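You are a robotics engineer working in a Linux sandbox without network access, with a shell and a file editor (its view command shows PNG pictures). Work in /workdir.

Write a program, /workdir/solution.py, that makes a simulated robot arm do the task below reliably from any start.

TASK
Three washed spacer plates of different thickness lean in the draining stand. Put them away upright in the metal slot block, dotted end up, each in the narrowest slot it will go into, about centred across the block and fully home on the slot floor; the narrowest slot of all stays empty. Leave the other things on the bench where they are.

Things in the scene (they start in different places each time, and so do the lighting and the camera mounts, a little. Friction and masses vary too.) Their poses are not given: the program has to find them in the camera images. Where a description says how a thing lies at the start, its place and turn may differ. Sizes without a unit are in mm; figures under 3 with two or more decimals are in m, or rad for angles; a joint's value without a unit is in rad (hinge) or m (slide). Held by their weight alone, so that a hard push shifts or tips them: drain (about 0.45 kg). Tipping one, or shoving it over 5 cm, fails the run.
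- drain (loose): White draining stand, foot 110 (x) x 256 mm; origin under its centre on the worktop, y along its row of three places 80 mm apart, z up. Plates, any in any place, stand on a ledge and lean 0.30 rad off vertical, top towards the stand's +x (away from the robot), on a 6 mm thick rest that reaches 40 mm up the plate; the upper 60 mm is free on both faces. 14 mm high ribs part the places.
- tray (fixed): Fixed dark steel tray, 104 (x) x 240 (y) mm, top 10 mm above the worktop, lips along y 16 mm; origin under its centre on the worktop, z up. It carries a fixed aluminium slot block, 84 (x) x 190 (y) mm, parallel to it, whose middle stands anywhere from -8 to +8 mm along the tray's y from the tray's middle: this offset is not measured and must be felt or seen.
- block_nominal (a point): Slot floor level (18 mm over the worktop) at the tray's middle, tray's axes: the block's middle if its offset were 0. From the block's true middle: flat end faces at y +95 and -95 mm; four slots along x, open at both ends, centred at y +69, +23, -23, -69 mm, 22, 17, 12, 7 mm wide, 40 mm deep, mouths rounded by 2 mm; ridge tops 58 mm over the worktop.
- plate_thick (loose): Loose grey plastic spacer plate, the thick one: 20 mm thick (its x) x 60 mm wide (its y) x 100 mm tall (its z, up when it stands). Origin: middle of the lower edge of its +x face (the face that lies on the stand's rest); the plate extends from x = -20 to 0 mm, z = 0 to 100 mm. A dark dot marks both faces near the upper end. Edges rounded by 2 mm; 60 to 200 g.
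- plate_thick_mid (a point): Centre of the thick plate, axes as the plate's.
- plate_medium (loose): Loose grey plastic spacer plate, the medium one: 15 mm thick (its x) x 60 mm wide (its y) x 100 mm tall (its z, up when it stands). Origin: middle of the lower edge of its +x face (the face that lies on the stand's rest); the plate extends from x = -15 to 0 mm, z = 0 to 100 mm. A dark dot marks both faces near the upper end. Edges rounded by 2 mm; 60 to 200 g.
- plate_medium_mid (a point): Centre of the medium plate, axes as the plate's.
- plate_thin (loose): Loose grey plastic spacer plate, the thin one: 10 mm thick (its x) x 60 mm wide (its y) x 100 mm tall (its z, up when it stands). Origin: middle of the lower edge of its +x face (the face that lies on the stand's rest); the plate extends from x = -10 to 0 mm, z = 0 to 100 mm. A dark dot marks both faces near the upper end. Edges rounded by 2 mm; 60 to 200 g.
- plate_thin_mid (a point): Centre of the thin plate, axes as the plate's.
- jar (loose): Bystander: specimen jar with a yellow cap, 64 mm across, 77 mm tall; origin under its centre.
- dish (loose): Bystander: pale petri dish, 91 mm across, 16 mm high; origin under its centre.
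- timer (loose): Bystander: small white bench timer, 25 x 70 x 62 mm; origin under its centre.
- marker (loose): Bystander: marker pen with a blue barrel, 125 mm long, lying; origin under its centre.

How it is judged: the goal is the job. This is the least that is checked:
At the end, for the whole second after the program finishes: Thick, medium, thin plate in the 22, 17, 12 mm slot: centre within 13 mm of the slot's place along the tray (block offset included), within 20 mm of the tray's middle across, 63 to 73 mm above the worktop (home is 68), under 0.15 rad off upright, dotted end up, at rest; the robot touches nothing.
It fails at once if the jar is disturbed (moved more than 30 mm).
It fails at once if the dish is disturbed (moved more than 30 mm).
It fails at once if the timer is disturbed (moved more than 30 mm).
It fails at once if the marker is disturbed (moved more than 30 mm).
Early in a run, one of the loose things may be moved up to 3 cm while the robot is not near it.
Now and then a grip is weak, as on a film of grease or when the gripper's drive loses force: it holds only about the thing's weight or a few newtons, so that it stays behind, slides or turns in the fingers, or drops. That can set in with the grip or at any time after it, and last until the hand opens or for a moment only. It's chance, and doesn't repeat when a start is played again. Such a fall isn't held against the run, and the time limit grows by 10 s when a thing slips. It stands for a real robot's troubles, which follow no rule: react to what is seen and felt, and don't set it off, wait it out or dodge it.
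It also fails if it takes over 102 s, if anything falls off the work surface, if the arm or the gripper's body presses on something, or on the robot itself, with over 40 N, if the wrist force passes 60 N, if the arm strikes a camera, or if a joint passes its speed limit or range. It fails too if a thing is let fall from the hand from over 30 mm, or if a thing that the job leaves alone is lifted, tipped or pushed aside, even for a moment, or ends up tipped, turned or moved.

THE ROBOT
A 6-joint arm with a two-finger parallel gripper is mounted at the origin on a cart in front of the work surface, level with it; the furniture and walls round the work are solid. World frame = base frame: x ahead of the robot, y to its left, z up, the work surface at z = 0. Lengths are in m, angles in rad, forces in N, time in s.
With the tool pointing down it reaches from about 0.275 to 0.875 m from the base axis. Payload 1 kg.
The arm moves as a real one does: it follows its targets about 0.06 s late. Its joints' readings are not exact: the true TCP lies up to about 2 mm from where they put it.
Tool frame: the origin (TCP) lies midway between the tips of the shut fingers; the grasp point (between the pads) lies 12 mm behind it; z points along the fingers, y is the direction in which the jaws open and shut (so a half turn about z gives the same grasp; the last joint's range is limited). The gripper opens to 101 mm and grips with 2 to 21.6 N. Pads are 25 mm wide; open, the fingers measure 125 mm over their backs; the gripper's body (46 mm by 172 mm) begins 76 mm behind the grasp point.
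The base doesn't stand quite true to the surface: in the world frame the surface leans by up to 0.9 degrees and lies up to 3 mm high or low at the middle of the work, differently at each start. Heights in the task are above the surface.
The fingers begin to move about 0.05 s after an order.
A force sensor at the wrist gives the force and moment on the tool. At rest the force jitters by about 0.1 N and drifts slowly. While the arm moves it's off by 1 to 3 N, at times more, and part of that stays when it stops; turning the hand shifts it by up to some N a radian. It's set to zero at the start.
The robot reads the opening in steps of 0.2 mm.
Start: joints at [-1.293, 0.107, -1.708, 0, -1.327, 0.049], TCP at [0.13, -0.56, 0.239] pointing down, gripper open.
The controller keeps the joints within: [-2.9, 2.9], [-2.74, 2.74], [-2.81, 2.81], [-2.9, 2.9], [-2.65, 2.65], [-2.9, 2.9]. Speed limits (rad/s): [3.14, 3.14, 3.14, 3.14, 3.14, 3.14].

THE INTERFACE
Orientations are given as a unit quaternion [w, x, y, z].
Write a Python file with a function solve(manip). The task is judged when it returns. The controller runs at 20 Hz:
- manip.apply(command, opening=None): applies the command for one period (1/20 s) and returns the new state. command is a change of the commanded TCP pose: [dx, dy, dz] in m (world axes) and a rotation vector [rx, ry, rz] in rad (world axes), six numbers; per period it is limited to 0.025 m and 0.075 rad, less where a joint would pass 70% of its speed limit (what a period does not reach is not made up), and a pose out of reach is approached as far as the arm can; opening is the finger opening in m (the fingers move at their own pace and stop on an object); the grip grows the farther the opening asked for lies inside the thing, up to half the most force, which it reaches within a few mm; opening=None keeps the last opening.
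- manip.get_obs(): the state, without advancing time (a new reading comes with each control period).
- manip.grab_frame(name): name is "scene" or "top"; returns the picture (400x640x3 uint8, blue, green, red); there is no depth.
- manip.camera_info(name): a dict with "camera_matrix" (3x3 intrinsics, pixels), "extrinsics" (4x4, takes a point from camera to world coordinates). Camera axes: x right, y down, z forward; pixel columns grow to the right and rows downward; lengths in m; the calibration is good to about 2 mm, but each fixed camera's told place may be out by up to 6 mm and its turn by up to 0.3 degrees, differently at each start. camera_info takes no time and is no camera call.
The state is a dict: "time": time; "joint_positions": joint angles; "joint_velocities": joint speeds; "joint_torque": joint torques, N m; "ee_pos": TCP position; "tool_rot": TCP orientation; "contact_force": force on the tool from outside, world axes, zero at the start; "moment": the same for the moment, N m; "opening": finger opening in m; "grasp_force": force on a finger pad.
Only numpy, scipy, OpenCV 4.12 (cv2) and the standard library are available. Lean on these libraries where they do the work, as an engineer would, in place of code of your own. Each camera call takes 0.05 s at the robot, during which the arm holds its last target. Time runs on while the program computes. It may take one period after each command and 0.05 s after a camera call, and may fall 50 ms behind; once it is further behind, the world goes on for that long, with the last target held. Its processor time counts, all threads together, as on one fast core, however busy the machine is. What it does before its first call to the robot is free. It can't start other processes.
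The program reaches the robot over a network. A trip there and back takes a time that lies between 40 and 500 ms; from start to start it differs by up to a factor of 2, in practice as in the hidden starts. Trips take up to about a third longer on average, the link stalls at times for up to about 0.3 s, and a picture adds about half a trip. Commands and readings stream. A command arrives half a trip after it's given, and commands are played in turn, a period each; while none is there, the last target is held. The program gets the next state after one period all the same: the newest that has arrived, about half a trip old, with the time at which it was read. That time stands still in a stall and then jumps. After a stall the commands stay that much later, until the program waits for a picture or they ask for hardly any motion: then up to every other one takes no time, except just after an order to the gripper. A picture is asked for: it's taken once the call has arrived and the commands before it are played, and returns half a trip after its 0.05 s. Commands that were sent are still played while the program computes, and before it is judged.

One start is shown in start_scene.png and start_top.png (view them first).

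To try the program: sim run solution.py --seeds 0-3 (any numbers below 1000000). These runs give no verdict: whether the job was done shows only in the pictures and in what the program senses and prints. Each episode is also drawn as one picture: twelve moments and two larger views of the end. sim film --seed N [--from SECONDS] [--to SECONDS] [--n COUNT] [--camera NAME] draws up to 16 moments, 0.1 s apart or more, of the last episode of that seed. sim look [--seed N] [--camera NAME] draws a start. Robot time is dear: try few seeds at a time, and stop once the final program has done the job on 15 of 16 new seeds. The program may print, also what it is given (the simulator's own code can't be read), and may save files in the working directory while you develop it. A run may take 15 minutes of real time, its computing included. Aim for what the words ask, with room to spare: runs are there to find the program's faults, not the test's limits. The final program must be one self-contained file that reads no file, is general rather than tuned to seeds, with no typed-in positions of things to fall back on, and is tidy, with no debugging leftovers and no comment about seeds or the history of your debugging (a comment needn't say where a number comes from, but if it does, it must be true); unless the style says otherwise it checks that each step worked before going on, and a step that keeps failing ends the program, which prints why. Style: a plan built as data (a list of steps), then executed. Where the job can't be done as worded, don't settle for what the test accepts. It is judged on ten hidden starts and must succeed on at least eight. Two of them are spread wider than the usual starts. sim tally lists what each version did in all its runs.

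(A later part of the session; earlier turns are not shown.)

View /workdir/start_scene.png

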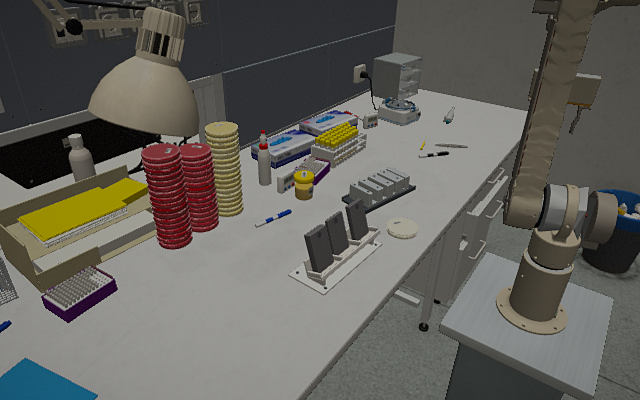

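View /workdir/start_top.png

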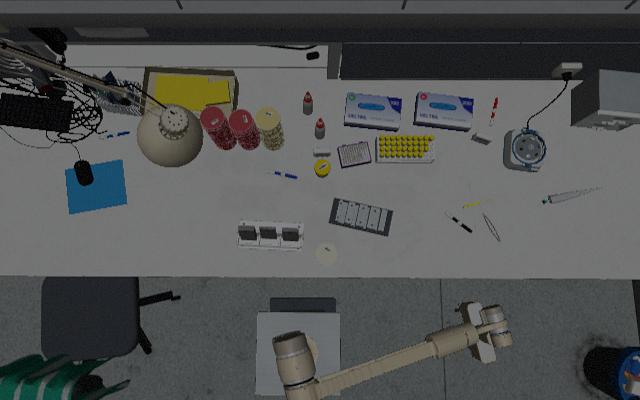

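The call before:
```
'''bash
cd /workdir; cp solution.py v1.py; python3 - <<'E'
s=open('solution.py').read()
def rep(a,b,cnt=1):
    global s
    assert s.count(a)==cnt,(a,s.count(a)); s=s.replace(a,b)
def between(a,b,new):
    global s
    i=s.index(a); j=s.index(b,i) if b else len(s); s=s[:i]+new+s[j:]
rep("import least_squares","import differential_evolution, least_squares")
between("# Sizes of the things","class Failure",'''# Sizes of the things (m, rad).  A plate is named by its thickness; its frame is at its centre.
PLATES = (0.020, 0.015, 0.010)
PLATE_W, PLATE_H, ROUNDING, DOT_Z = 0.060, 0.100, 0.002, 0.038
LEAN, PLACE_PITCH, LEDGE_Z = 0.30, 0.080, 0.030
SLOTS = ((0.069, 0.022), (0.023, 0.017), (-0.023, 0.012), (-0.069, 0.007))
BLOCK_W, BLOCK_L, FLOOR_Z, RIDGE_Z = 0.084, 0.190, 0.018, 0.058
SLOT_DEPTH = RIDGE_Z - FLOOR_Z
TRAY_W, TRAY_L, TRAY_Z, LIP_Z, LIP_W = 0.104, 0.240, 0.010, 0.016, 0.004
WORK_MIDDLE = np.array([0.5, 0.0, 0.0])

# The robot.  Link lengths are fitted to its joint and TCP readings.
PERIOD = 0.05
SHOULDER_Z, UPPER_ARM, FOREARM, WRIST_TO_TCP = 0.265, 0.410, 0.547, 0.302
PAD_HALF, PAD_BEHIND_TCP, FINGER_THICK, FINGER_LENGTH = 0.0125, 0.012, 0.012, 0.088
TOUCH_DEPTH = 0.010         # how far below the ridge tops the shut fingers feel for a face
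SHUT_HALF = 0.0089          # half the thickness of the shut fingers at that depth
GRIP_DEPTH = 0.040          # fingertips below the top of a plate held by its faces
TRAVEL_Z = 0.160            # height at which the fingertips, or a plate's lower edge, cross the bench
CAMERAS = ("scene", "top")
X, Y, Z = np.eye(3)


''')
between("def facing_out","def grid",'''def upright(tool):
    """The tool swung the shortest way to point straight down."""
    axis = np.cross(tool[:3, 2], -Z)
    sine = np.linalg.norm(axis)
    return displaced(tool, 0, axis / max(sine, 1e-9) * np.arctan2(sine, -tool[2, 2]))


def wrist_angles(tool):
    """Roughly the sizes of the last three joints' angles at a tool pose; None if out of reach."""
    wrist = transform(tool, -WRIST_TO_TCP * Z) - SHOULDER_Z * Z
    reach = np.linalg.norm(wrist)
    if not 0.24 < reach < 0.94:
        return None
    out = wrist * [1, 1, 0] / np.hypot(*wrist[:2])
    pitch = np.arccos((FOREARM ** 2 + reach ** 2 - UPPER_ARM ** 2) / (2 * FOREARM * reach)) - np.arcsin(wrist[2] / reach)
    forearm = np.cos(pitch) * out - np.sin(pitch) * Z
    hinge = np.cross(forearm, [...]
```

```bash
cd /workdir; time ./go.sh 2-5
```

```text
Traceback (most recent call last):
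  File "/workdir/t3.py", line 32, in <module>
    base=np.median(w.without_plates[c][m]); img[m]=base; pics[c]=paint(img,w.cameras[c],p,T,base)
                                                                 ~~~~~^^^^^^^^^^^^^^^^^^^^^^^^^^^
  File "/workdir/t3.py", line 12, in paint
    s=np.sign(eye[k]); v=base*(.38+.22*max(s*T[2,k],0)); poly(C[C[:,k]*s>0],v)
                                                         ~~~~^^^^^^^^^^^^^^^^^
  File "/workdir/t3.py", line 9, in poly
    def poly(p,v): cv2.fillConvexPoly(big,cv2.convexHull(np.int32(((cam.project(transform(T,p))+.5)*4-.5)*16)),(v,v,v),shift=4)
                   ~~~~~~~~~~~~~~~~~~^^^^^^^^^^^^^^^^^^^^^^^^^^^^^^^^^^^^^^^^^^^^^^^^^^^^^^^^^^^^^^^^^^^^^^^^^^^^^^^^^^^^^^^^^^
cv2.error: OpenCV(4.12.0) :-1: error: (-5:Bad argument) in function 'fillConvexPoly'
> Overload resolution failed:
>  - Scalar value for argument 'color' is not numeric
>  - Scalar value for argument 'color' is not numeric
```

```text
seed 2: ran (64.23 s, 1.34 s of it while the program computed)
  peaks (forces smoothed over 0.04 s; joint_speed as a share of its limit): {'wrist_N': 11.92, 'joint_speed': 0.43}
  printed:
    0.0 survey the bench w 100.8 g 0.0
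    0.6 feel the block's top w 100.8 g 0.0
          press True drag [-0.4 -0.0  4.0] 11.3 of 28.0 side [3.1 1.0 0.0] F [-2.1  0.8  9.4] 1.2s
          touch axis [0.0 0.0 1.0] off 2.2 tilt [-0.5  8.9 -8.0]
    8.3 feel the block's side w 0.5 g 0.0
          press True drag [-3.0  1.7  1.9] 11.2 of 28.0 side [-0.0 -0.2  0.1] F [-5.8  2.4  4.2] 1.2s
          touch axis [-1.0 -0.0 -0.0] off 2.7 tilt [-0.6 10.0 -8.3]
    11.4 feel the block's end w 0.5 g 0.0
          press True drag [ 0.4  2.5 -1.4] 15.0 of 28.0 side [ 0.4 -0.1  0.8] F [ 0.5  4.3 -3.1] 1.5s
          touch axis [0.0 1.0 0.0] off -1.3 tilt [-0.5  9.3 -8.1]
    14.9 find the 20 mm plate w 0.5 g 0.0
          fit 0.02 0.82 [-0.1  0.2  0.2  0.1 -3.1  0.8]
    15.5 approach the 20 mm plate w 0.5 g 0.0
          fit 0.02 0.76 [-0.2 -0.1 -0.2 -0.4 -0.1  0.1]
    18.9 grasp the 20 mm plate w 50.0 g 0.0
    20.6 lift the 20 mm plate w 20.1 g 10.7
          fit 0.02 0.80 [-0.0 -1.1 -0.5  7.5  0.0 -0.0]
    21.6 carry the 20 mm plate w 20.1 g 10.7
          fit 0.02 0.80 [-0.0  4.4  1.9 -3.7  0.0 -0.0]
    25.6 insert the 20 mm plate w 20.1 g 10.7
          press False drag [-0.2  0.4  0.1] 10.9 of 12.0 side [-0.2 -0.2 -0.0] F [-0.3  0.6  0.2] 0.9s
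          press True drag [ 0.2 -0.8  4.5] 31.8 of 35.5 side [2.2 0.7 0.0] F [ 0.0 -0.4  7.4] 1.9s
    29.5 release the 20 mm plate w 19.9 g 10.8
    30.6 check the 20 mm plate w 32.1 g 0.0
          fit 0.02 0.95 [ 0.0 -3.5  0.3  7.2 -1.0 -1.7]
    31.4 find the 15 mm plate w 32.1 g 0.0
          fit 0.015 0.83 [ 0.3 -0.4 -0.4  0.1 -3.0  0.3]
    32.0 approach the 15 mm plate w 32.1 g 0.0
          fit 0.015 0.72 [-0.0 -0.1 -0.0  0.2 -0.0  0.3]
    35.0 grasp the 15 mm plate w 45.0 g 0.0
    36.5 lift the 15 mm plate w 15.0 g 10.8
          fit 0.015 0.81 [-0.0 -0.6 -0.8 -0.4  0.0 -0.0]
    37.4 carry the 15 mm plate w 15.0 g 10.8
          fit 0.015 0.88 [-0.0  4.2  2.1 26.0  0.0 -0.0]
    41.5 insert the 15 mm plate w 15.0 g 10.8
          press False drag [-0.2  0.3 -0.3] 12.7 of 12.0 side [0.3 0.3 0.0] F [ 0.2  0.7 -1.0] 1.0s
          press True drag [-1.0 -0.3  3.6] 31.2 of 35.5 side [ 1.2 -0.2  0.0] F [-1.4 -0.6  5.6] 1.9s
    45.5 release the 15 mm plate w 14.9 g 10.8
    46.8 check the 15 mm plate w 27.1 g 0.0
          fit 0.015 0.98 [ 0.0 -3.2  0.4  4.8  1.2 -1.6]
    47.2 find the 10 mm plate w 27.1 g 0.0
          fit 0.01 0.84 [ 0.4 -0.0 -0.2  0.9 -3.2  0.0]
    47.8 approach the 10 mm plate w 27.1 g 0.0
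          fit 0.01 0.74 [-0.0 -0.1  0.0  0.1 -0.2  0.1]
    50.9 grasp the 10 mm plate w 40.0 g 0.0
    52.3 lift the 10 mm plate w 10.0 g 10.8
          fit 0.01 0.91 [-0.0 -0.8 -1.3 -5.3 -0.0 -0.0]
    53.1 carry the 10 mm plate w 10.0 g 10.8
          fit 0.01 0.91 [-0.0  3.5  2.2  9.0  0.0 -0.0]
    57.1 insert the 10 mm plate w 10.0 g 10.8
          press False drag [ 0.3  0.7 -0.7] 11.0 of 12.0 side [1.5 0.3 0.0] F [ 1.2  0.8 -0.1] 1.0s
          press True drag [-0.7  0.2  4.8] 32.3 of 35.5 side [0.7 0.0 0.0] F [-3.7 -0.8 10.9] 2.0s
    61.2 release the 10 mm plate w 10.0 g 10.8
    62.4 check the 10 mm plate w 22.0 g 0.0
          fit 0.01 0.95 [ 0.0 -1.9  0.7  2.9  0.6 -0.4]
    62.8 s: all three plates are home.
    log 301035
seed 3: ran (91.98 s, 2.1 s of it while the program computed)
  peaks (forces smoothed over 0.04 s; joint_speed as a share of its limit): {'wrist_N': 12.33, 'joint_speed': 0.35}
  printed:
    0.0 survey the bench w 100.8 g 0.0
    0.4 feel the block's top w 100.8 g 0.0
          press True drag [-0.7  0.3  3.7] 17.0 of 28.0 side [ 0.5 -0.3  0.0] F [-3.0  1.5  6.9] 1.3s
          touch axis [0.0 0.0 1.0] off -3.5 tilt [ -4.2   4.9 -10.0]
    7.7 feel the block's side w 0.5 g 0.0
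          press True drag [-3.4 -0.1  2.5] 10.5 of 28.0 side [-0.0  0.0  0.4] F [-6.4  0.2  4.9] 1.0s
          touch axis [-1.0 -0.0 -0.0] off 3.5 tilt [ -4.0   5.3 -10.2]
    10.6 feel the block's end w 0.5 g 0.0
          press True drag [0.3 4.1 1.3] 8.8 of 28.0 side [-0.5  0.1  0.2] F [0.4 6.8 1.8] 0.9s
          touch axis [0.0 1.0 0.0] off 5.1 tilt [ -3.7   6.4 -10.4]
    13.6 find the 20 mm plate w 0.5 g 0.0
          fit 0.02 0.86 [-0.2  0.2  0.1 -1.6 -3.1  1.0]
    14.1 approach the 20 mm plate w 0.5 g 0.0
          fit 0.02 0.82 [-0.0 -0.2  0.1 -0.0 -0.5  0.7]
    17.6 grasp the 20 mm plate w 50.0 g 0.0
    19.0 lift the 20 mm plate w 20.1 g 10.7
          fit 0.02 0.88 [-0.0 -1.1  0.7 10.0 -0.0  0.0]
    19.9 carry the 20 mm plate w 19.9 g 10.8
          fit 0.02 0.85 [  0.0  -1.1  -0.3 -12.5  -0.0  -0.0]
    23.6 insert the 20 mm plate w 19.9 g 10.8
          press False drag [ 0.6  0.3 -0.5] 11.4 of 12.0 side [-0.5 -0.1 -0.0] F [ 0.4  0.1 -0.9] 0.7s
          press True drag [-1.1  0.7  5.9] 33.2 of 35.5 side [ 2.2 -1.1  0.0] F [-2.4  1.1 10.6] 1.7s
    27.2 release the 20 mm plate w 19.9 g 10.8
    28.4 check the 20 mm plate w 32.1 g 0.0
          fit 0.02 0.86 [ 0.0 -2.3  0.5 -8.3 -0.1 -0.3]
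    28.7 find the 15 mm plate w 32.1 g 0.0
          fit 0.015 0.88 [ 0.3 -0.2 -0.4 -3.1 -5.6  1.3]
    29.1 approach the 15 mm plate w 32.1 g 0.0
          fit 0.015 0.85 [ 0.1 -0.1 -0.1 -1.3  0.3  0.5]
    32.0 grasp the 15 mm plate w 45.0 g 0.0
    33.4 lift the 15 mm plate w 14.9 g 10.8
          fit 0.015 0.89 [ 0.0 -0.1  0.9  1.1  0.0 -0.0]
    34.2 carry the 15 mm plate w 14.9 g 10.8
          fit 0.015 0.87 [ 0.0 -1.3 -0.3 -1.1 -0.0 -0.0]
    38.1 insert the 15 mm plate w 14.9 g 10.8
          press False drag [-0.0  0.4 -0.1] 11.3 of 12.0 side [-0.1  0.2 -0.0] F [-0.3 -0.1 -0.1] 0.7s
          press True drag [-0.3  0.6  4.4] 32.9 of 35.5 side [ 1.7 -1.1  0.0] F [-2.0  0.5  8.1] 1.6s
    41.6 release the 15 mm plate w 14.9 g 10.8
    42.9 check the 15 mm plate w 27.1 g 0.0
          fit 0.015 0.81 [ 0.1 -2.3 -7.3 -5.9  0.8 -0.1]
    45.3 s: could not check the 15 mm plate: it is not seen to be home
    45.3 find the 15 mm plate w 27.1 g 0.0
          fit 0.015 0.84 [ -1.5  -1.1  -1.1  -5.3 -13.0  -2.4]
    45.8 approach the 15 mm plate w 27.1 g 0.0
    48.3 grasp the 15 mm plate w 45.0 g 0.0
    49.7 lift the 15 mm plate w 15.0 g 10.7
          fit 0.015 0.83 [-0.0  0.6  2.4  2.1 -0.0 -0.0]
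    50.5 carry the 15 mm plate w 14.9 g 10.8
          fit 0.015 0.93 [-0.0  0.6  6.2 -1.8  0.0 -0.0]
    52.7 insert the 15 mm plate w 14.9 g 10.8
          press False drag [-0.0  0.4  0.6] 10.9 of 12.0 side [ 0.0 -0.1 -0.0] F [0.2 0.3 0.5] 0.7s
          press True drag [-0.9  1.2  5.4] 33.4 of 35.5 side [ 2.0 -1.3  0.0] F [-2.3  1.1  8.9] 1.7s
    56.3 release the 15 mm plate w 14.9 g 10.8
    57.5 check the 15 mm plate w 27.1 g 0.0
          fit 0.015 0.85 [ 0.1 -2.3 -7.3 -4.6  0.9 -0.1]
    59.9 s: could not check the 15 mm plate: it is not seen to be home
    59.9 find the 15 mm plate w 27.1 g 0.0
          fit 0.015 0.84 [ -1.6  -1.2  -1.0  -8.3 -11.4  -2.3]
    60.5 approach the 15 mm plate w 27.1 g 0.0
    63.1 grasp the 15 mm plate w 45.0 g 0.0
    64.5 lift the 15 mm plate w 15.0 g 10.8
          fit 0.015 0.74 [-0.0  0.8  2.6 -2.5 -0.0 -0.0]
          fit 0.015 0.68 [-0.0  5.9  0.2 93.2  0.0  0.0]
          fit 0.015 0.73 [-0.0  3.3  0.0 -4.2 -0.0 -0.0]
          fit 0.015 0.79 [ 0.0 -0.4 -3.5 49.5  0.0 -0.0]
          fit 0.015 0.70 [-0.0  3.3  0.0 -1.6 -0.0 -0.0]
    65.4 carry the 15 mm plate w 15.0 g 10.8
          fit 0.015 0.87 [-0.0  0.1  6.7  6.3  0.0 -0.0]
    68.1 insert the 15 mm plate w 15.0 g 10.8
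          press False drag [-0.3  0.3 -0.1] 11.4 of 12.0 side [ 0.0 -0.1 -0.0] F [0.4 0.3 0.6] 0.8s
          press True drag [-1.3  0.8  5.5] 32.3 of 35.5 side [ 2.1 -1.2  0.0] F [-2.6  0.8  9.5] 1.7s
    71.6 release the 15 mm plate w 14.9 g 10.8
    72.9 check the 15 mm plate w 27.1 g 0.0
          fit 0.015 0.81 [ 0.1 -1.9 -7.3 -5.8  0.8 -0.1]
    75.4 s: could not check the 15 mm plate: it is not seen to be home
    75.4 find the 15 mm plate w 27.1 g 0.0
          fit 0.015 0.90 [-1.8 -1.2 -1.2 -8.4 -8.9 -7.2]
    75.9 approach the 15 mm plate w 27.1 g 0.0
    78.3 grasp the 15 mm plate w 45.0 g 0.0
    79.7 lift the 15 mm plate w 15.0 g 10.8
          fit 0.015 0.92 [-0.0  1.3  1.2  7.7 -0.0 -0.0]
    80.6 carry the 15 mm plate w 15.0 g 10.8
          fit 0.015 0.89 [-0.0  0.3  7.3 -3.7  0.0 -0.0]
    82.8 insert the 15 mm plate w 15.0 g 10.8
          press False drag [ 0.6 -0.5  1.1] 11.3 of 12.0 side [-0.2  0.0 -0.0] F [-0.7 -0.3  0.4] 0.8s
          press True drag [-0.3  0.7  4.4] 33.6 of 35.9 side [ 1.9 -1.1  0.0] F [-1.5  1.0  7.4] 1.7s
    86.8 release the 15 mm plate w 14.9 g 10.8
    88.1 check the 15 mm plate w 27.1 g 0.0
          fit 0.015 0.77 [ 0.1 -2.3 -7.2 -6.4  0.9 -0.1]
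    90.5 s: could not check the 15 mm plate: it is not seen to be home
    Giving up: this step has failed 4 times.
    log 294920
seed 4: ran (116.02 s, 2.21 s of it while the program computed)
  peaks (forces smoothed over 0.04 s; joint_speed as a share of its limit): {'wrist_N': 9.96, 'joint_speed': 0.45}
  printed:
    0.0 survey the bench w 100.8 g 0.0
    0.4 feel the block's top w 100.8 g 0.0
          press True drag [0.3 0.6 5.3] 9.8 of 28.0 side [ 2.3  1.0 -0.0] F [1.2 1.0 4.2] 1.0s
          touch axis [0.0 0.0 1.0] off 4.4 tilt [ 3.4 -2.6 -1.4]
    7.1 feel the block's side w 0.5 g 0.0
          press True drag [-3.8  0.5  3.2] 17.7 of 28.0 side [-0.0 -0.2  0.3] F [-5.9  1.0  4.6] 1.5s
          touch axis [-1.0 -0.0 -0.0] off -3.3 tilt [ 3.6 -3.8 -1.1]
    10.6 feel the block's end w 0.5 g 0.0
          press True drag [ 0.1  3.7 -1.7] 12.9 of 28.0 side [-0.2  0.0  0.3] F [ 0.4  6.1 -3.9] 1.2s
          touch axis [0.0 1.0 0.0] off 1.0 tilt [ 3.5 -3.4 -1.3]
    13.8 find the 20 mm plate w 0.5 g 0.0
          fit 0.02 0.88 [ 0.0  0.2  0.1 -0.2 -2.7  0.6]
    14.3 approach the 20 mm plate w 0.5 g 0.0
          fit 0.02 0.70 [-0.1 -0.0 -0.1 -0.4 -0.3  0.3]
    17.2 grasp the 20 mm plate w 50.0 g 0.0
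    18.7 lift the 20 mm plate w 20.1 g 10.7
          fit 0.02 0.77 [ -0.0  -3.6  -4.3 -12.8   0.0  -0.0]
    19.6 carry the 20 mm plate w 19.9 g 10.8
          fit 0.02 0.97 [-0.0  4.8  3.0  8.1  0.0 -0.0]
    23.3 insert the 20 mm plate w 19.9 g 10.8
          press False drag [0.1 0.5 0.0] 12.5 of 12.0 side [ 0.6  0.3 -0.0] F [0.4 0.6 0.4] 0.9s
          press True drag [-1.4  0.6  4.8] 31.6 of 35.5 side [0.3 0.0 0.0] F [-2.8 -0.3  9.0] 1.7s
    27.2 release the 20 mm plate w 19.9 g 10.8
    28.3 check the 20 mm plate w 32.1 g 0.0
          fit 0.02 0.82 [-0.0 -1.0  1.3  1.6 -1.8 -1.5]
    28.7 find the 15 mm plate w 32.1 g 0.0
          fit 0.015 0.81 [-0.4  0.1  0.5 -1.1  0.2  0.2]
    29.1 approach the 15 mm plate w 32.1 g 0.0
          fit 0.015 0.76 [-0.1 -0.1  0.1 -0.9  1.2  0.4]
    31.8 grasp the 15 mm plate w 45.0 g 0.0
    33.2 lift the 15 mm plate w 14.9 g 10.8
          fit 0.015 0.92 [-0.0 -2.2 -0.6 -0.2  0.0 -0.0]
    34.2 carry the 15 mm plate w 14.9 g 10.8
          fit 0.015 0.91 [-0.0  3.4  0.7  7.9  0.0  0.0]
    37.8 insert the 15 mm plate w 14.9 g 10.8
          press False drag [0.2 0.3 0.2] 11.4 of 12.0 side [1.0 0.3 0.0] F [ 0.9 -0.2  1.3] 0.9s
          press True drag [-0.4 -0.6  5.9] 32.3 of 35.5 side [1.1 0.0 0.0] F [-2.1 -1.2  7.9] 1.8s
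    41.7 release the 15 mm plate w 14.9 g 10.8
    42.9 check the 15 mm plate w 27.1 g 0.0
          fit 0.015 0.84 [ 0.0 -0.6  1.4  9.9  2.6  0.3]
    43.2 find the 10 mm plate w 27.1 g 0.0
          fit 0.01 0.80 [-0.2 -0.0  0.1 -1.4 -0.6  0.8]
    43.6 approach the 10 mm plate w 27.1 g 0.0
          fit 0.01 0.72 [ 0.0 -0.1  0.1 -0.6  0.4  1.0]
    46.2 grasp the 10 mm plate w 40.0 g 0.0
    47.6 lift the 10 mm plate w 9.9 g 10.8
          fit 0.01 0.94 [-0.0 -2.1  0.8 -0.0  0.0 -0.0]
    48.6 carry the 10 mm plate w 9.9 g 10.8
          fit 0.01 0.89 [-0.0  3.1 -0.0 13.9  0.0 -0.0]
    52.3 insert the 10 mm plate w 9.9 g 10.8
          press False drag [-0.2  0.1 -0.2] 11.6 of 12.0 side [ 1.0  0.5 -0.0] F [-0.1  0.3  0.2] 0.9s
          press True drag [-1.2 -0.2  5.6] 32.1 of 35.5 side [ 1.0 -0.3  0.0] F [-1.7 -1.0 10.3] 1.8s
    56.1 release the 10 mm plate w 10.0 g 10.8
    57.3 check the 10 mm plate w 22.0 g 0.0
          fit 0.01 0.92 [ 0.1 -0.4 -7.4 21.0  4.8  0.6]
    60.9 s: could not check the 10 mm plate: it is not seen to be home
    60.9 find the 10 mm plate w 22.0 g 0.0
          fit 0.01 0.63 [-1.9 -1.8 -1.7  5.9  0.8  6.0]
          fit 0.01 0.80 [ 0.6 -0.1 -6.0 13.2 16.6  1.6]
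          pose [487.9 152.8  65.0] x [0.16, 0.99, -0.02] z [0.01, 0.02, 1.0]
          grasp 0.01 0.04 zz -1.00 [0.0 1.0 0.5] [0.0 1.0 0.5]
    61.9 approach the 10 mm plate w 22.0 g 0.0
    65.3 grasp the 10 mm plate w 40.0 g 0.0
    66.8 lift the 10 mm plate w 9.9 g 10.8
          fit 0.01 0.73 [ 0.0 -2.5 -0.0  4.5  0.0 -0.0]
          fit 0.01 0.79 [ 0.0 -2.8 -4.4 11.0 -0.0 -0.0]
          fit 0.01 0.79 [ 0.0 -2.8 -1.6  8.9 -0.0 -0.0]
          fit 0.01 0.79 [  0.0  -1.5  -1.6 -57.0  -0.0  -0.0]
          fit 0.01 0.79 [ 0.0 -0.9 -4.4 74.0  0.0 -0.0]
    67.5 carry the 10 mm plate w 9.9 g 10.8
          fit 0.01 0.81 [-0.0  1.1  6.4 -9.0  0.0 -0.0]
    70.2 insert the 10 mm plate w 9.9 g 10.8
          press False drag [-0.3  0.7  0.0] 12.1 of 12.0 side [ 0.7  0.4 -0.0] F [ 0.4  0.0 -0.0] 0.9s
          press True drag [-1.0  0.5  4.6] 32.2 of 35.5 side [1.1 0.1 0.0] F [-2.8 -0.2  9.5] 1.9s
    74.4 release the 10 mm plate w 10.0 g 10.8
    75.6 check the 10 mm plate w 22.0 g 0.0
          fit 0.01 0.86 [ 0.1 -0.5 -7.7 20.3  4.4  0.7]
    79.2 s: could not check the 10 mm plate: it is not seen to be home
    79.2 find the 10 mm plate w 22.0 g 0.0
          fit 0.01 0.70 [-1.5 -1.4 -1.4  5.2 -1.5  5.8]
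    79.7 approach the 10 mm plate w 22.0 g 0.0
    83.2 grasp the 10 mm plate w 40.0 g 0.0
    84.6 lift the 10 mm plate w 10.0 g 10.8
          fit 0.01 0.96 [ -0.0  -1.6   2.4 -39.3  -0.0   0.0]
    85.9 carry the 10 mm plate w 10.0 g 10.8
          fit 0.01 0.82 [-0.0  0.7  5.0 -0.8  0.0 -0.0]
    88.1 insert the 10 mm plate w 9.9 g 10.8
          press False drag [0.1 0.6 0.1] 11.7 of 12.0 side [1.1 0.2 0.0] F [0.1 0.4 0.8] 0.9s
          press True drag [-1.2  0.2  5.5] 32.4 of 35.5 side [0.7 0.0 0.0] F [-2.3  0.0  9.4] 1.8s
    92.0 release the 10 mm plate w 10.0 g 10.8
    93.2 check the 10 mm plate w 22.0 g 0.0
          fit 0.01 0.92 [ 0.1 -0.8 -7.5 13.2  3.8  0.7]
    96.5 s: could not check the 10 mm plate: it is not seen to be home
    96.5 find the 10 mm plate w 22.0 g 0.0
          fit 0.01 0.67 [-1.7 -1.4 -1.4  4.7  2.4  7.8]
    97.1 approach the 10 mm plate w 22.0 g 0.0
    100.7 grasp the 10 mm plate w 40.0 g 0.0
    102.2 lift the 10 mm plate w 10.0 g 10.8
          fit 0.01 0.92 [-0.0  0.3  1.1  7.9 -0.0  0.0]
    103.5 carry the 10 mm plate w 10.0 g 10.8
          fit 0.01 0.98 [ -0.0   0.5   8.3 -11.4   0.0  -0.0]
    105.6 insert the 10 mm plate w 9.9 g 10.8
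          press False drag [ 0.1  0.2 -0.5] 11.4 of 12.0 side [0.8 0.1 0.0] F [0.1 0.0 0.4] 0.8s
          press True drag [-0.8 -0.9  4.2] 32.6 of 35.5 side [ 1.6 -0.1  0.0] F [-2.2 -0.6  8.2] 2.0s
    109.6 release the 10 mm plate w 10.0 g 10.8
    110.8 check the 10 mm plate w 22.0 g 0.0
          fit 0.01 0.83 [ 0.1 -1.5 -7.6 -1.0  2.3  0.6]
    114.4 s: could not check the 10 mm plate: it is not seen to be home
    Giving up: this step has failed 4 times.
    log 336461
seed 5: ran (86.3 s, 3.12 s of it while the program computed)
  peaks (forces smoothed over 0.04 s; joint_speed as a share of its limit): {'wrist_N': 10.44, 'joint_speed': 0.3}
  printed:
    0.0 survey the bench w 100.8 g 0.0
    0.6 feel the block's top w 100.8 g 0.0
          press True drag [-1.3  0.7  5.7] 16.0 of 28.0 side [ 2.3 -1.3 -0.0] F [-1.6  1.4  8.6] 1.5s
          touch axis [0.0 0.0 1.0] off -2.1 tilt [-2.4  8.4 -2.2]
    7.9 feel the block's side w 0.5 g 0.0
          press True drag [-2.3  0.5  0.9] 10.1 of 28.0 side [-0.0 -0.0  0.4] F [-4.3  0.7  2.2] 1.0s
          touch axis [-1.0 -0.0 -0.0] off 3.9 tilt [-2.2  8.9 -2.9]
    11.0 feel the block's end w 0.5 g 0.0
          press True drag [0.5 1.8 0.3] 11.3 of 28.0 side [-0.5  0.1  0.0] F [1.0 4.5 0.4] 1.1s
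          touch axis [0.0 1.0 0.0] off 2.8 tilt [-2.0  9.5 -3.2]
    14.1 find the 20 mm plate w 0.5 g 0.0
          fit 0.02 0.88 [ 0.1 -0.1  0.1 -0.9 -1.1  0.9]
    14.6 approach the 20 mm plate w 0.5 g 0.0
          fit 0.02 0.85 [ 0.0 -0.1 -0.0 -0.7  0.8  0.6]
    17.8 grasp the 20 mm plate w 50.0 g 0.0
    19.3 lift the 20 mm plate w 20.1 g 10.7
          fit 0.02 0.88 [ 0.0  0.2  0.5 -6.0  0.0  0.0]
    20.2 carry the 20 mm plate w 20.1 g 10.7
          fit 0.02 0.85 [ 0.0  0.2  0.7  0.6 -0.0 -0.0]
    24.0 insert the 20 mm plate w 20.1 g 10.7
          press False drag [-0.1  0.3  0.2] 11.0 of 12.0 side [-0.4  0.2  0.0] F [-0.4  0.1  0.2] 0.8s
          press True drag [-1.0  0.9  3.8] 33.2 of 35.7 side [ 2.0 -0.7 -0.0] F [-1.5  1.1  7.3] 1.9s
    27.9 release the 20 mm plate w 19.9 g 10.8
    29.2 check the 20 mm plate w 32.1 g 0.0
          fit 0.02 0.86 [-0.0 -1.3  0.3  4.3 -0.2 -0.9]
    29.5 find the 15 mm plate w 32.1 g 0.0
          fit 0.015 0.78 [-0.1  0.3 -0.0  0.1 -2.3  0.5]
    30.1 approach the 15 mm plate w 32.1 g 0.0
          fit 0.015 0.77 [-0.0 -0.0 -0.0 -0.7  0.7  0.2]
    32.9 grasp the 15 mm plate w 45.0 g 0.0
    34.3 lift the 15 mm plate w 15.0 g 10.7
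          fit 0.015 0.85 [ -0.0   0.3   0.1 -10.4   0.0  -0.0]
    35.3 carry the 15 mm plate w 15.0 g 10.8
          fit 0.015 0.83 [ 0.0  0.7  0.5 15.8 -0.0 -0.0]
    39.2 insert the 15 mm plate w 15.0 g 10.7
          press False drag [-0.0 -0.3  0.3] 11.4 of 12.0 side [-0.7  0.3  0.0] F [-0.2 -0.8 -0.3] 0.8s
          press True drag [-0.7  0.7  3.2] 33.9 of 35.5 side [ 2.3 -1.2 -0.0] F [-1.4  1.6  6.1] 1.9s
    43.1 release the 15 mm plate w 14.9 g 10.8
    44.3 check the 15 mm plate w 27.1 g 0.0
          fit 0.015 0.69 [ 0.1 -1.3 -7.2  9.8  1.1  0.0]
    46.8 s: could not check the 15 mm plate: it is not seen to be home
    46.8 find the 15 mm plate w 27.1 g 0.0
          fit 0.015 0.74 [ -2.4  -2.3  -1.9  -4.1 -23.2  -5.3]
    47.3 approach the 15 mm plate w 27.1 g 0.0
    50.0 grasp the 15 mm plate w 45.0 g 0.0
    51.4 lift the 15 mm plate w 15.0 g 10.8
          fit 0.015 0.70 [-0.0  1.2  3.1 12.4 -0.0  0.0]
          fit 0.015 0.72 [ 0.0 -1.8 -0.4  5.6  0.0 -0.0]
          fit 0.015 0.72 [ 0.0 -3.1 -0.1 57.5  0.0 -0.0]
          fit 0.015 0.86 [ 0.0 -1.7 -1.5  4.7  0.0 -0.0]
          fit 0.015 0.55 [ 0.0  0.7 -0.3 58.0  0.0 -0.0]
          press False drag [-0.2  1.3  0.4] 19.1 of 20.0 side [-1.1  0.5  0.0] F [-0.3  1.2 -0.3] 2.2s
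    57.1 s: could not lift the 15 mm plate: the grip is weak (10.9 N, slid 23 mm)
    57.1 find the 15 mm plate w 45.0 g 0.0
          fit 0.015 0.81 [-0.2  0.8 -0.6  4.9  3.8  2.2]
    57.6 approach the 15 mm plate w 45.0 g 0.0
    58.9 grasp the 15 mm plate w 45.0 g 0.0
    60.6 lift the 15 mm plate w 15.0 g 10.7
          fit 0.015 0.70 [-0.0  1.8 -0.0 -8.4 -0.0  0.0]
          fit 0.015 0.68 [ 0.0 -1.9 -0.6 32.2  0.0 -0.0]
          fit 0.015 0.73 [  0.0  -0.7  -1.1 -15.3   0.0  -0.0]
          fit 0.015 0.76 [ 0.0 -1.8 -1.6 34.1  0.0 -0.0]
          fit 0.015 0.82 [ 0.0  1.2 -4.4 24.7  0.0 -0.0]
          press False drag [-0.1  1.8  1.0] 20.6 of 20.0 side [-0.2  0.6  0.0] F [0.1 1.8 1.4] 1.8s
    66.3 s: could not lift the 15 mm plate: the grip is weak (10.9 N, slid 23 mm)
    66.3 find the 15 mm plate w 45.0 g 0.0
          fit 0.015 0.81 [-0.0  0.1 -0.1  3.3  1.8 -0.4]
    66.8 approach the 15 mm plate w 45.0 g 0.0
    68.8 grasp the 15 mm plate w 45.0 g 0.0
    70.5 lift the 15 mm plate w 15.0 g 10.7
          fit 0.015 0.65 [ -0.0   1.6   2.3 -13.7  -0.0   0.0]
          fit 0.015 0.81 [ 0.0 -2.2 -1.6 34.8  0.0 -0.0]
          fit 0.015 0.81 [ 0.0 -1.9 -4.3 28.0  0.0 -0.0]
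          fit 0.015 0.69 [  0.0  -1.1  -0.2 -14.7   0.0  -0.0]
          fit 0.015 0.69 [ -0.0   2.1   0.0 -14.8  -0.0   0.0]
          press False drag [-0.5  2.1  0.9] 19.6 of 20.0 side [-1.0  0.7  0.0] F [-0.6  1.9  0.8] 1.5s
    75.7 s: could not lift the 15 mm plate: the grip is weak (10.9 N, slid 23 mm)
    75.7 find the 15 mm plate w 45.0 g 0.0
          fit 0.015 0.73 [-0.0  0.4 -0.5  2.7  1.5  1.5]
    76.2 approach the 15 mm plate w 45.0 g 0.0
    78.2 grasp the 15 mm plate w 45.0 g 0.0
    79.7 lift the 15 mm plate w 15.0 g 10.7
          fit 0.015 0.60 [ -0.0   1.6  -0.0 -26.8  -0.0   0.0]
          fit 0.015 0.76 [ 0.0 -1.5 -2.7 29.3  0.0 -0.0]
          fit 0.015 0.73 [ 0.0 -1.3 -1.8 33.5  0.0 -0.0]
          fit 0.015 0.73 [ -0.0  -0.3   0.4 -24.1  -0.0   0.0]
          fit 0.015 0.65 [ 0.0 -1.8 -2.5 27.2  0.0 -0.0]
          press False drag [-0.5  1.3  0.5] 19.6 of 20.0 side [-1.0  0.7  0.0] F [-0.7  1.7  0.5] 1.5s
    84.8 s: could not lift the 15 mm plate: the grip is weak (10.9 N, slid 25 mm)
    Giving up: this step has failed 4 times.
    log 295154
seed 2 drawn, picture: /workdir/pics/film_20_2.png
seed 3 drawn, picture: /workdir/pics/film_20_3.png
seed 4 drawn, picture: /workdir/pics/film_20_4.png
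seed 5 drawn, picture: /workdir/pics/film_20_5.png
4 run

real	2m53.374s
user	0m0.045s
sys	0m0.020s
```

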